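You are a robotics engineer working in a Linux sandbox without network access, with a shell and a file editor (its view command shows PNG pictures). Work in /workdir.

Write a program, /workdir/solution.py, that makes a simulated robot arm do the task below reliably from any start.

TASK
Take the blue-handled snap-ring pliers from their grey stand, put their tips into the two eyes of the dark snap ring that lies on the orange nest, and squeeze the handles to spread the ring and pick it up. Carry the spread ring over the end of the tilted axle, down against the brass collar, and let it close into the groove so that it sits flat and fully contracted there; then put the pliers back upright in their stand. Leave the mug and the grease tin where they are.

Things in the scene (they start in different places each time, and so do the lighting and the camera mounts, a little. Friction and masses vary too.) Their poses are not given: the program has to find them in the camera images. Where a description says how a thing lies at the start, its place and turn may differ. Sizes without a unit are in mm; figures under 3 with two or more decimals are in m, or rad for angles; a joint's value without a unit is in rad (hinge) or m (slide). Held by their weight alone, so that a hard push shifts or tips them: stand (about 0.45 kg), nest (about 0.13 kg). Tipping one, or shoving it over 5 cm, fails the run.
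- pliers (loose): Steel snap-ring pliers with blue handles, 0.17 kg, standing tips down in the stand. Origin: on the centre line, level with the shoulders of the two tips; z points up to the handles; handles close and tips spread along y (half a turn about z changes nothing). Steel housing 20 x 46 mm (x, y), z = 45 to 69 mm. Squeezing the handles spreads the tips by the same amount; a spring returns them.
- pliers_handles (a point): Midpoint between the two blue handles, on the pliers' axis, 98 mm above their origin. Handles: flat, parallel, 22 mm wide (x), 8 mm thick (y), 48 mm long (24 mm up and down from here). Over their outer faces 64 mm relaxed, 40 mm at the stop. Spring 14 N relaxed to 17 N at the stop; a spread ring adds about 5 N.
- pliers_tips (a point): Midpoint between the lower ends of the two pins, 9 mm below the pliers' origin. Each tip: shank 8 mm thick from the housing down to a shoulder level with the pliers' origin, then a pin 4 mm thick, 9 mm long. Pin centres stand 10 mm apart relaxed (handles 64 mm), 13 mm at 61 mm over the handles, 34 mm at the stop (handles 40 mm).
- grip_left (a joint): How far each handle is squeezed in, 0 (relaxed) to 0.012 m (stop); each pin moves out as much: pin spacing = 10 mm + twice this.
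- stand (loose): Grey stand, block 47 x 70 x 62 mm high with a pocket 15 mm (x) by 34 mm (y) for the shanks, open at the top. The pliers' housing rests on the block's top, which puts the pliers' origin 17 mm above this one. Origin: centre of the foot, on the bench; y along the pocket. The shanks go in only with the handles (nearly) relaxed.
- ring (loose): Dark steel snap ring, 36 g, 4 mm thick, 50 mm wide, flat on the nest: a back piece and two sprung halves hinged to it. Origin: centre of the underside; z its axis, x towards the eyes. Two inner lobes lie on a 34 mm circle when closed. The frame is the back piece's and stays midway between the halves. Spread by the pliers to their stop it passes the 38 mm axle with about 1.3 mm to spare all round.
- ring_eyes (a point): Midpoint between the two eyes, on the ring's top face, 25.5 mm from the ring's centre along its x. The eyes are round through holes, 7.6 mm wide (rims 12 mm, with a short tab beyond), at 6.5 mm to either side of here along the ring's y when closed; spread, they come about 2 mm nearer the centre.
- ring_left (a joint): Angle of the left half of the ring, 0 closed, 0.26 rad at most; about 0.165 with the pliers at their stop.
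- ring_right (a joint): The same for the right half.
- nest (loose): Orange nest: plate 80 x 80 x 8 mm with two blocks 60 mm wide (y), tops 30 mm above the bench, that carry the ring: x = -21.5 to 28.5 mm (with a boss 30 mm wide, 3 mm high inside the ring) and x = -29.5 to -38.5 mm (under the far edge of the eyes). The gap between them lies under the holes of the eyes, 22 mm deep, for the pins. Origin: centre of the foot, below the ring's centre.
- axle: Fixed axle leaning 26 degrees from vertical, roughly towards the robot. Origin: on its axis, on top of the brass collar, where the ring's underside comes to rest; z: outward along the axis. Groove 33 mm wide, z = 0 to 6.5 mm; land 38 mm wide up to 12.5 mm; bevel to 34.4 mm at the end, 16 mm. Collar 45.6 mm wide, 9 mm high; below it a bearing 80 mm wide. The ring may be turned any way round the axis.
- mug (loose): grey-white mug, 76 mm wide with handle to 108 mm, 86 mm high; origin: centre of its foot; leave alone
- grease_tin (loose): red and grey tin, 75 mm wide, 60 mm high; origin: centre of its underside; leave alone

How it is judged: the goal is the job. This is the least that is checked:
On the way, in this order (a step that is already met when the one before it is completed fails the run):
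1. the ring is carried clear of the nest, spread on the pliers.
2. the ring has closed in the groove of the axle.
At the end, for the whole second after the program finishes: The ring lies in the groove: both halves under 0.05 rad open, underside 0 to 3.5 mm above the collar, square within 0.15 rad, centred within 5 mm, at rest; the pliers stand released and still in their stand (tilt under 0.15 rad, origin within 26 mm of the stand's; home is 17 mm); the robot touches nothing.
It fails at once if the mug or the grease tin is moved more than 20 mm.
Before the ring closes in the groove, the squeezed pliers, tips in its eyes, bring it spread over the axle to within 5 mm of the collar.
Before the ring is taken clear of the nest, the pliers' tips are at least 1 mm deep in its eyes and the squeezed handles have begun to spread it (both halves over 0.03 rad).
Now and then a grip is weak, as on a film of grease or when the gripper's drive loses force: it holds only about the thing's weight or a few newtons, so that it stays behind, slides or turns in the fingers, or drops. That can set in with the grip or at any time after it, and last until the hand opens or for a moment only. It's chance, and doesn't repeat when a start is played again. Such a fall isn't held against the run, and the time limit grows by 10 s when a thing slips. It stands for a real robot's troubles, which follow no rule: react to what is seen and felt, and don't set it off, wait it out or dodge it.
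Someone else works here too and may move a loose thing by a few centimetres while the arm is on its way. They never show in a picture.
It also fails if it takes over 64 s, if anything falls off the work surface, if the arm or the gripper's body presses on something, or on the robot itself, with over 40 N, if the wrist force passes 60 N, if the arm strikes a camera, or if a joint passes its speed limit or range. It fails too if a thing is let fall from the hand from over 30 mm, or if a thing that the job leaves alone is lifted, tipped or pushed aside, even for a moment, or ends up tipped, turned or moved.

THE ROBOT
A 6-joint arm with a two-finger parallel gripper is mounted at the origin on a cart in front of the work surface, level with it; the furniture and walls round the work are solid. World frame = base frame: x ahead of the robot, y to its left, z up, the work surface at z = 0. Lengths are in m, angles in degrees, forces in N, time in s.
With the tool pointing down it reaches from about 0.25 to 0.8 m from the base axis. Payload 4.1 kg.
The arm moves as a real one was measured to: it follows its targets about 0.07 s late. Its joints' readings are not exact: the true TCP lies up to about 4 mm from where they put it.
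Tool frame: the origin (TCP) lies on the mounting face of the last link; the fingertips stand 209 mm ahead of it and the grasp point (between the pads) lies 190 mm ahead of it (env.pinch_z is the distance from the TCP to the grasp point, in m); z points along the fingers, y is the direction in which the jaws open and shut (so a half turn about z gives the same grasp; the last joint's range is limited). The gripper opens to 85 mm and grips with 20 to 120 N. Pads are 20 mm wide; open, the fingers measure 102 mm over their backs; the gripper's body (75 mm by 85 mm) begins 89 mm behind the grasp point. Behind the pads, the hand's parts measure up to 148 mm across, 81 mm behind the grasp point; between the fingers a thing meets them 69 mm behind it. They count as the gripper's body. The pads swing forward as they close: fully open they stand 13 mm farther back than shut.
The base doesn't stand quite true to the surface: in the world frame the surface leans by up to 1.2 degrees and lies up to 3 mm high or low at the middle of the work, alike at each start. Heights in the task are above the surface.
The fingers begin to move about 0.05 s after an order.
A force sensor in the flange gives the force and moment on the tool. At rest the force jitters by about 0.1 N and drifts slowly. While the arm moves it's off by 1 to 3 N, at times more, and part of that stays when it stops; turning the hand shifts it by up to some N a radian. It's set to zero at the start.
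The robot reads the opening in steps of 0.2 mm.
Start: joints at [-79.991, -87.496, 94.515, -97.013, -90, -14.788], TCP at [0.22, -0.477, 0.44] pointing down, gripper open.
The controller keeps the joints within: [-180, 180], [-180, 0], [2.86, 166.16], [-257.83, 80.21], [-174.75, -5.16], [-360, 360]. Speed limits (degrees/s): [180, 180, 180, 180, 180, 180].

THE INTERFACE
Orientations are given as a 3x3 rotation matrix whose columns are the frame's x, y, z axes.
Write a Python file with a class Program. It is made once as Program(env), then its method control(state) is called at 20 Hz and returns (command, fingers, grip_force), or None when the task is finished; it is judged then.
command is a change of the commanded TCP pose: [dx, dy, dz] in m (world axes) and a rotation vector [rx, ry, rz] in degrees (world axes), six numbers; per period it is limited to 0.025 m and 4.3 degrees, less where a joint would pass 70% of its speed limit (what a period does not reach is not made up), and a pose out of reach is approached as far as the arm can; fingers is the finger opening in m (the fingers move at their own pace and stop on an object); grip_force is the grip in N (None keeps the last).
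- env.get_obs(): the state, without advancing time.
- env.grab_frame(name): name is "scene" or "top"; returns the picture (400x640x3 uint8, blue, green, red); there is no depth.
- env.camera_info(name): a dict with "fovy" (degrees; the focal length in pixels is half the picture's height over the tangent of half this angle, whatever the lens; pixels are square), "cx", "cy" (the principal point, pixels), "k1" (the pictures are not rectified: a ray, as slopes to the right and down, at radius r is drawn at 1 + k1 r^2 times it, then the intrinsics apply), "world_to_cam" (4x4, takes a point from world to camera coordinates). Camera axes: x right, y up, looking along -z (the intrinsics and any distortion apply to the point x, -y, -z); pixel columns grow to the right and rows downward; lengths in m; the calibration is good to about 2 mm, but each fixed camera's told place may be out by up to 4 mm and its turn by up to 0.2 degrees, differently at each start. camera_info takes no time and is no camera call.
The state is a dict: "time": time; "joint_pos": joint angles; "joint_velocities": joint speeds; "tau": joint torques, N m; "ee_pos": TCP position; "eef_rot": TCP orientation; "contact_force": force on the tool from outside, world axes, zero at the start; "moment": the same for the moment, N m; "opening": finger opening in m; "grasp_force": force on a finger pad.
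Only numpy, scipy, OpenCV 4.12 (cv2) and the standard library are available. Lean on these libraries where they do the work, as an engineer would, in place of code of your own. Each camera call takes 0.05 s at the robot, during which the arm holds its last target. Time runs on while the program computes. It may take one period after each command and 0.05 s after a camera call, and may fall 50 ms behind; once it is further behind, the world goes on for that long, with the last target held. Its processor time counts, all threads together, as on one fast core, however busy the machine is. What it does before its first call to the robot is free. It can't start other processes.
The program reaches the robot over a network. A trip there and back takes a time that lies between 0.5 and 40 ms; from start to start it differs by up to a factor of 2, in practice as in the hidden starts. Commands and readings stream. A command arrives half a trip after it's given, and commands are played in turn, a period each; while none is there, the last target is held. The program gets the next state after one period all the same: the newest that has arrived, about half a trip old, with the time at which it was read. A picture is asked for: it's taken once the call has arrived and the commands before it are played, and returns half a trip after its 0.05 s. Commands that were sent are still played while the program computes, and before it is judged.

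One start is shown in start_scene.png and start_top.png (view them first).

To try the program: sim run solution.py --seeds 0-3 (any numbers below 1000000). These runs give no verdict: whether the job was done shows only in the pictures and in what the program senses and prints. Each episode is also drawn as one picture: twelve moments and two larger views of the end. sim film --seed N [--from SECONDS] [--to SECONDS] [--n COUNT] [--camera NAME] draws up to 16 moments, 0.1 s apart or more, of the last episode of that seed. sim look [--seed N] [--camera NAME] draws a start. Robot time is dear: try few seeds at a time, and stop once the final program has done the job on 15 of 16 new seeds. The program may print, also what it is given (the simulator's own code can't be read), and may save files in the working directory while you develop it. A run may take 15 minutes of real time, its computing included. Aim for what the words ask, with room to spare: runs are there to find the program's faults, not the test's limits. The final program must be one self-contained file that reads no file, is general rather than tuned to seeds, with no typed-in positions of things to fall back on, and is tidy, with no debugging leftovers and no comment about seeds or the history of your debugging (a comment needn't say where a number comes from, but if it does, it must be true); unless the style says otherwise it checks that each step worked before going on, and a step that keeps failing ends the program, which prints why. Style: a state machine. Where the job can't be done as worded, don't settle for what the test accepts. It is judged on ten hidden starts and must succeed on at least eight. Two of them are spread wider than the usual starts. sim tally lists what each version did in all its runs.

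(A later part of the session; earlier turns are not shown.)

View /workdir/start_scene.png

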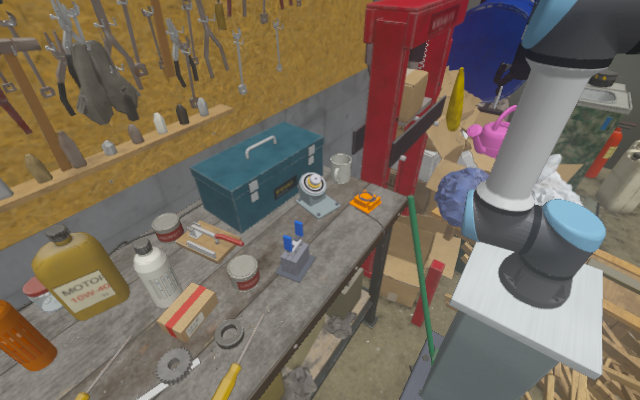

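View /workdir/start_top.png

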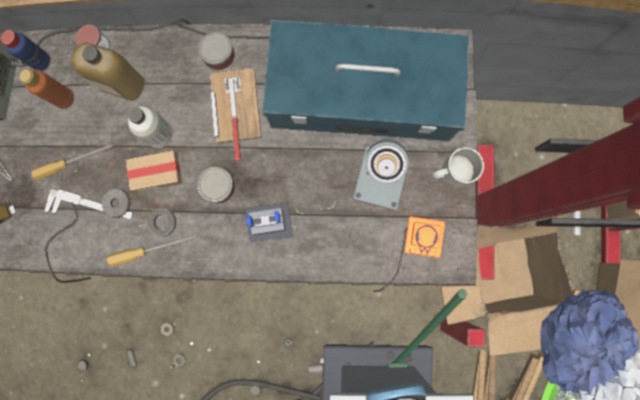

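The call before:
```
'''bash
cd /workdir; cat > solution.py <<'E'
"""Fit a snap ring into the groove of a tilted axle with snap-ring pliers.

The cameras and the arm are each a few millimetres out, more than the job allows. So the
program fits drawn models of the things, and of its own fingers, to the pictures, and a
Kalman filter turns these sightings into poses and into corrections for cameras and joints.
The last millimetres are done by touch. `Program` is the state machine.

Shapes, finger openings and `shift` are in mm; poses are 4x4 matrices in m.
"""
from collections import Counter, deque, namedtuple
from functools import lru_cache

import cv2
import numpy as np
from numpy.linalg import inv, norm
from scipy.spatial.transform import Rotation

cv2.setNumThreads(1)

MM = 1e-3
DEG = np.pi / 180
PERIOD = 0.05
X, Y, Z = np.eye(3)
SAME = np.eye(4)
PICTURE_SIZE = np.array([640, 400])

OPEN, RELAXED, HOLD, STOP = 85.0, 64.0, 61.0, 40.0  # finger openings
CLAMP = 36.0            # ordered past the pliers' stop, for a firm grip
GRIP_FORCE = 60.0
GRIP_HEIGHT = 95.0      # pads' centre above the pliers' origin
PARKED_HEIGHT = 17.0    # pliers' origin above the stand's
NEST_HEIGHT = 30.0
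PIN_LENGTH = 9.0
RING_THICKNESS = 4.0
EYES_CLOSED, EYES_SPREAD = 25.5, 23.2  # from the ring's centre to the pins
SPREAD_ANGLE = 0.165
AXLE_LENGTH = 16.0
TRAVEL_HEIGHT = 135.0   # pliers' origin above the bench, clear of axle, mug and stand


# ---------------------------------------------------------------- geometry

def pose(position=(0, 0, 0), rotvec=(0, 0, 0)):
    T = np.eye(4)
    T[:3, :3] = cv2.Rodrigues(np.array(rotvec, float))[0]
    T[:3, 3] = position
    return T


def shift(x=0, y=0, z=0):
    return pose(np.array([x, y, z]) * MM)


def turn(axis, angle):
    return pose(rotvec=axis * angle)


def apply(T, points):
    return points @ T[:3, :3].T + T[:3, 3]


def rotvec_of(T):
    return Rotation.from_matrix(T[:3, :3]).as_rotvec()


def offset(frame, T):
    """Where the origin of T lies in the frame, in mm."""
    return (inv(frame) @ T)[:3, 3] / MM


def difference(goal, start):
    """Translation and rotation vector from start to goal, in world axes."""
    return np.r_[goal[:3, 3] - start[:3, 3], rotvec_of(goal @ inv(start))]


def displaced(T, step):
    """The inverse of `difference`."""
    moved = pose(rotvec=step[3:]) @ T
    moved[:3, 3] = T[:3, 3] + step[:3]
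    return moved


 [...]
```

View /workdir/pics/z.png

```text
seed 2: ran (23.26 s, 1.04 s of it while the program computed)
  peaks (forces smoothed over 0.04 s; joint_speed as a share of its limit): {'wrist_N': 3.61, 'joint_speed': 0.34}
    Stopped in enter_eyes: it keeps failing
seed 2 drawn, picture: /workdir/pics/film_10_2.png
1 run
  0.0 STATE survey
  0.0    search 72.5 [-24. -84.   0.] 180 0.06s
  0.0    search 86.0 [-28. -82.   0.] 174 0.00s
  0.0    search 85.7 [-54. 180.   0.] 150 0.03s
  0.0    search 104.0 [-54. 186.   0.] 162 0.01s
  0.0    search 223.6 [78. 42.  0.] 180 0.06s
  0.0    search 281.7 [76. 44.  0.] 165 0.01s
  0.0    fit#0 top [ 2.82  3.44 -1.59] sd [0.12 0.16 0.19] mis [7.68] 0.01s
  0.0    fit#1 top [ 2.87  3.39 -1.68] sd [0.27 0.32 0.41] mis [14.38] 0.01s
  0.0    fit#2 top [ 2.76  3.53 -1.56] sd [0.21 0.26 0.35] mis [12.46] 0.01s
  0.0    fit#3 top [ 3.31  3.39 -1.65] sd [0.28 0.34 0.44] mis [15.02] 0.01s
  0.0    fit#4 top [ 0.    0.71  0.94 -0.54  0.81  0.73] sd [0.13 0.08 0.15 0.11 0.1  0.2 ] mis [6.79] 0.02s -> [-0.    0.   -0.    0.   -0.01  0.  ] 
  0.0    fit#5 top [ 2.51  3.35 -1.45  3.04  3.34 -1.5 ] sd [0.11 0.14 0.17 0.16 0.19 0.53] mis [8.27] 0.03s -> [ 0.08 -0.01  0.   -0.1  -0.01  0.05] 
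  0.0    fit#6 top [-0.13 -0.03  0.64] sd [0.03 0.03 0.05] mis [5.3] 0.03s -> [ 0.  0. -0.] 
  0.0    fit#7 scn [ 1.39 -5.19  0.17  1.75 -4.2  -0.52] sd [0.11 0.1  0.17 0.11 0.1  0.37] mis [10.12] 0.03s -> [ 0.11  0.34 -0.11 -0.11 -0.36  0.28] 
  0.0    fit#8 scn [-0.02  1.46 -0.03] sd [0.04 0.04 0.1 ] mis [7.28] 0.04s -> [ 0.02 -0.08  0.02] 
  0.0    fit#9 scn [-1.44 -1.44  0.68  0.61 -0.2   0.38] sd [0.21 0.2  0.34 0.12 0.16 0.28] mis [8.95] 0.02s -> [ 0.98  0.76 -0.51 -0.48 -0.35 -0.19] 
  3.5 STATE reach_for_pliers
  3.5    search 87.3 [-31.21 -78.59  -0.01] 176 0.00s
  3.5    search 90.9 [-33.21 -72.59  -0.01] 176 0.00s
  3.5    fit#10 scn [-1.   -0.77  0.58  0.48  0.38  0.13] sd [0.2  0.19 0.32 0.11 0.16 0.27] mis [8.45] 0.02s -> [ 0.78  0.64 -0.45 -0.37 -0.35 -0.07] 
  3.5    fit#11 scn [-1.25  1.81] sd [0.16 0.31] mis [10.66] 0.01s -> [ 0.11 -0.23] 
  4.5 STATE take_pliers
  7.1 STATE inspect_pliers grip[  0.   0. -95.   0.   0.   0.]
  7.1    fit#12 top [-5.48 -7.72 -4.2  -1.42 -2.37] sd [0.92 1.39 0.17 0.17 0.37] mis [9.38] 0.04s -> [0.82 3.59 0.01 0.11 0.3 ] 
  7.1    fit#13 scn [-0.13 -5.11  0.06 -1.57  1.87] sd [0.26 0.39 0.22 0.2  0.31] mis [9.64] 0.03s -> [ 0.43  2.5  -0.11 -0.18 -0.89] 
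  8.8 STATE enter_eyes grip[ -2.19   0.03 -94.74  -0.02  -1.59  -0.  ]
  8.8    search 114.1 [-53.34 183.88  -0.  ] 160 0.00s
  8.8    search 121.2 [-55.34 183.88  -0.  ] 157 0.00s
  8.8    fit#14 scn [-0.07 -0.26  0.21  0.12  0.41 -0.14] sd [0.13 0.12 0.2  0.15 0.14 0.42] mis [10.57] 0.02s -> [ 0.06  0.22 -0.15 -0.09 -0.31  0.13] 
  8.8    fit#15 scn [ 0.9  -1.11  0.22  1.23  2.17] sd [0.4  0.98 0.22 0.3  0.4 ] mis [18.52] 0.04s -> [-0.6   1.12 -0.1  -0.58 -1.55] 
 10.4   ADV True [25.45  0.04 12.62  0.    0.   -0.  ]
 11.0 STATE enter_eyes grip[ -3.49   0.   -94.01  -0.    -0.64  -0.  ]
 11.0    search 111.1 [-59.71 184.15  -0.01] 160 0.00s
 11.0    search 118.9 [-55.71 184.15  -0.01] 157 0.00s
 11.0    fit#16 scn [-0.08 -0.2   0.16  0.07  0.28 -0.08] sd [0.12 0.12 0.2  0.15 0.14 0.42] mis [10.46] 0.02s -> [ 0.06  0.17 -0.13 -0.06 -0.23  0.07] 
 11.0    fit#17 scn [ 0.49 -1.06 -0.26  0.53  1.05] sd [0.25 0.84 0.23 0.31 0.41] mis [18.65] 0.02s -> [-0.42  0.84  0.16 -0.35 -0.82] 
 12.6   ADV True [25.45  0.04 12.66 -0.    0.01 -0.  ]
 13.2 STATE enter_eyes grip[ -4.11  -0.03 -93.58   0.02  -0.28  -0.  ]
 13.2    search 110.5 [-53.77 184.24  -0.01] 160 0.00s
 13.2    search 117.1 [-55.77 184.24  -0.01] 157 0.00s
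 13.2    fit#18 scn [-0.06 -0.21  0.1   0.05  0.23 -0.05] sd [0.12 0.12 0.2  0.15 0.14 0.42] mis [10.58] 0.02s -> [ 0.05  0.18 -0.08 -0.04 -0.2   0.05] 
 13.2    fit#19 scn [ 0.33 -0.93 -0.15  0.44  1.17] sd [0.26 0.97 0.23 0.31 0.41] mis [19.04] 0.03s -> [-0.29  0.8   0.11 -0.33 -0.92] 
 14.7   ADV True [25.45  0.04 12.7  -0.    0.01 -0.  ]
 15.4 STATE enter_eyes grip[ -4.6   -0.05 -93.27   0.02   0.09  -0.  ]
 15.4    search 109.7 [-53.84 184.3   -0.01] 160 0.00s
 15.4    search 115.9 [-55.84 184.3   -0.01] 157 0.00s
 15.4    fit#20 scn [-0.04 -0.15  0.06  0.03  0.19  0.04] sd [0.13 0.12 0.19 0.15 0.14 0.43] mis [10.63] 0.02s -> [ 0.03  0.13 -0.05 -0.03 -0.16 -0.03] 
 15.4    fit#21 scn [ 0.29 -0.48 -0.31  0.23  0.41] sd [0.19 0.84 0.21 0.31 0.39] mis [18.29] 0.02s -> [-0.27  0.39  0.21 -0.14 -0.36] 
 16.9   ADV True [25.45  0.03 12.67 -0.    0.01  0.  ]
 17.5 STATE enter_eyes grip[ -4.87  -0.08 -93.13   0.03   0.17  -0.  ]
 17.5    search 109.2 [-53.84 184.34  -0.01] 160 0.00s
 17.5    search 115.4 [-55.84 184.34  -0.01] 157 0.00s
 17.5    fit#22 scn [ 0.   -0.16  0.09  0.04  0.17 -0.04] sd [0.12 0.12 0.19 0.15 0.14 0.42] mis [10.4] 0.02s -> [ 0.    0.14 -0.08 -0.03 -0.15  0.04] 
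 17.5    fit#23 scn [ 0.28 -0.22 -0.22  0.2   0.47] sd [0.19 0.83 0.22 0.31 0.41] mis [18.66] 0.02s -> [-0.25  0.18  0.16 -0.13 -0.4 ] 
 19.1   ADV True [25.45  0.03 12.66 -0.    0.    0.  ]
 19.7 STATE enter_eyes grip[ -5.09  -0.11 -93.03   0.04   0.28  -0.  ]
 19.7    search 109.2 [-53.85 184.37  -0.01] 160 0.00s
 19.7    search 115.0 [-57.85 184.37  -0.01] 157 0.00s
 19.7    fit#24 scn [-0.05 -0.09  0.06  0.02  0.14  0.06] sd [0.12 0.12 0.2  0.15 0.14 0.44] mis [10.61] 0.02s -> [ 0.04  0.08 -0.05 -0.02 -0.13 -0.05] 
 19.7    fit#25 scn [ 0.2  -0.41 -0.2   0.26  0.51] sd [0.19 0.82 0.22 0.31 0.4 ] mis [18.66] 0.02s -> [-0.18  0.36  0.14 -0.17 -0.44] 
 21.2   ADV True [25.45  0.04 12.64 -0.    0.   -0.  ]
 21.9 PRINT Stopped in enter_eyes: it keeps failing
 21.9 END bench [550.   160.    -0.36  -0.55   0.26   0.  ] joints [ 0.16 -0.01  0.01  0.04  0.13 -0.  ] mount [73.18 44.8   1.38]
```

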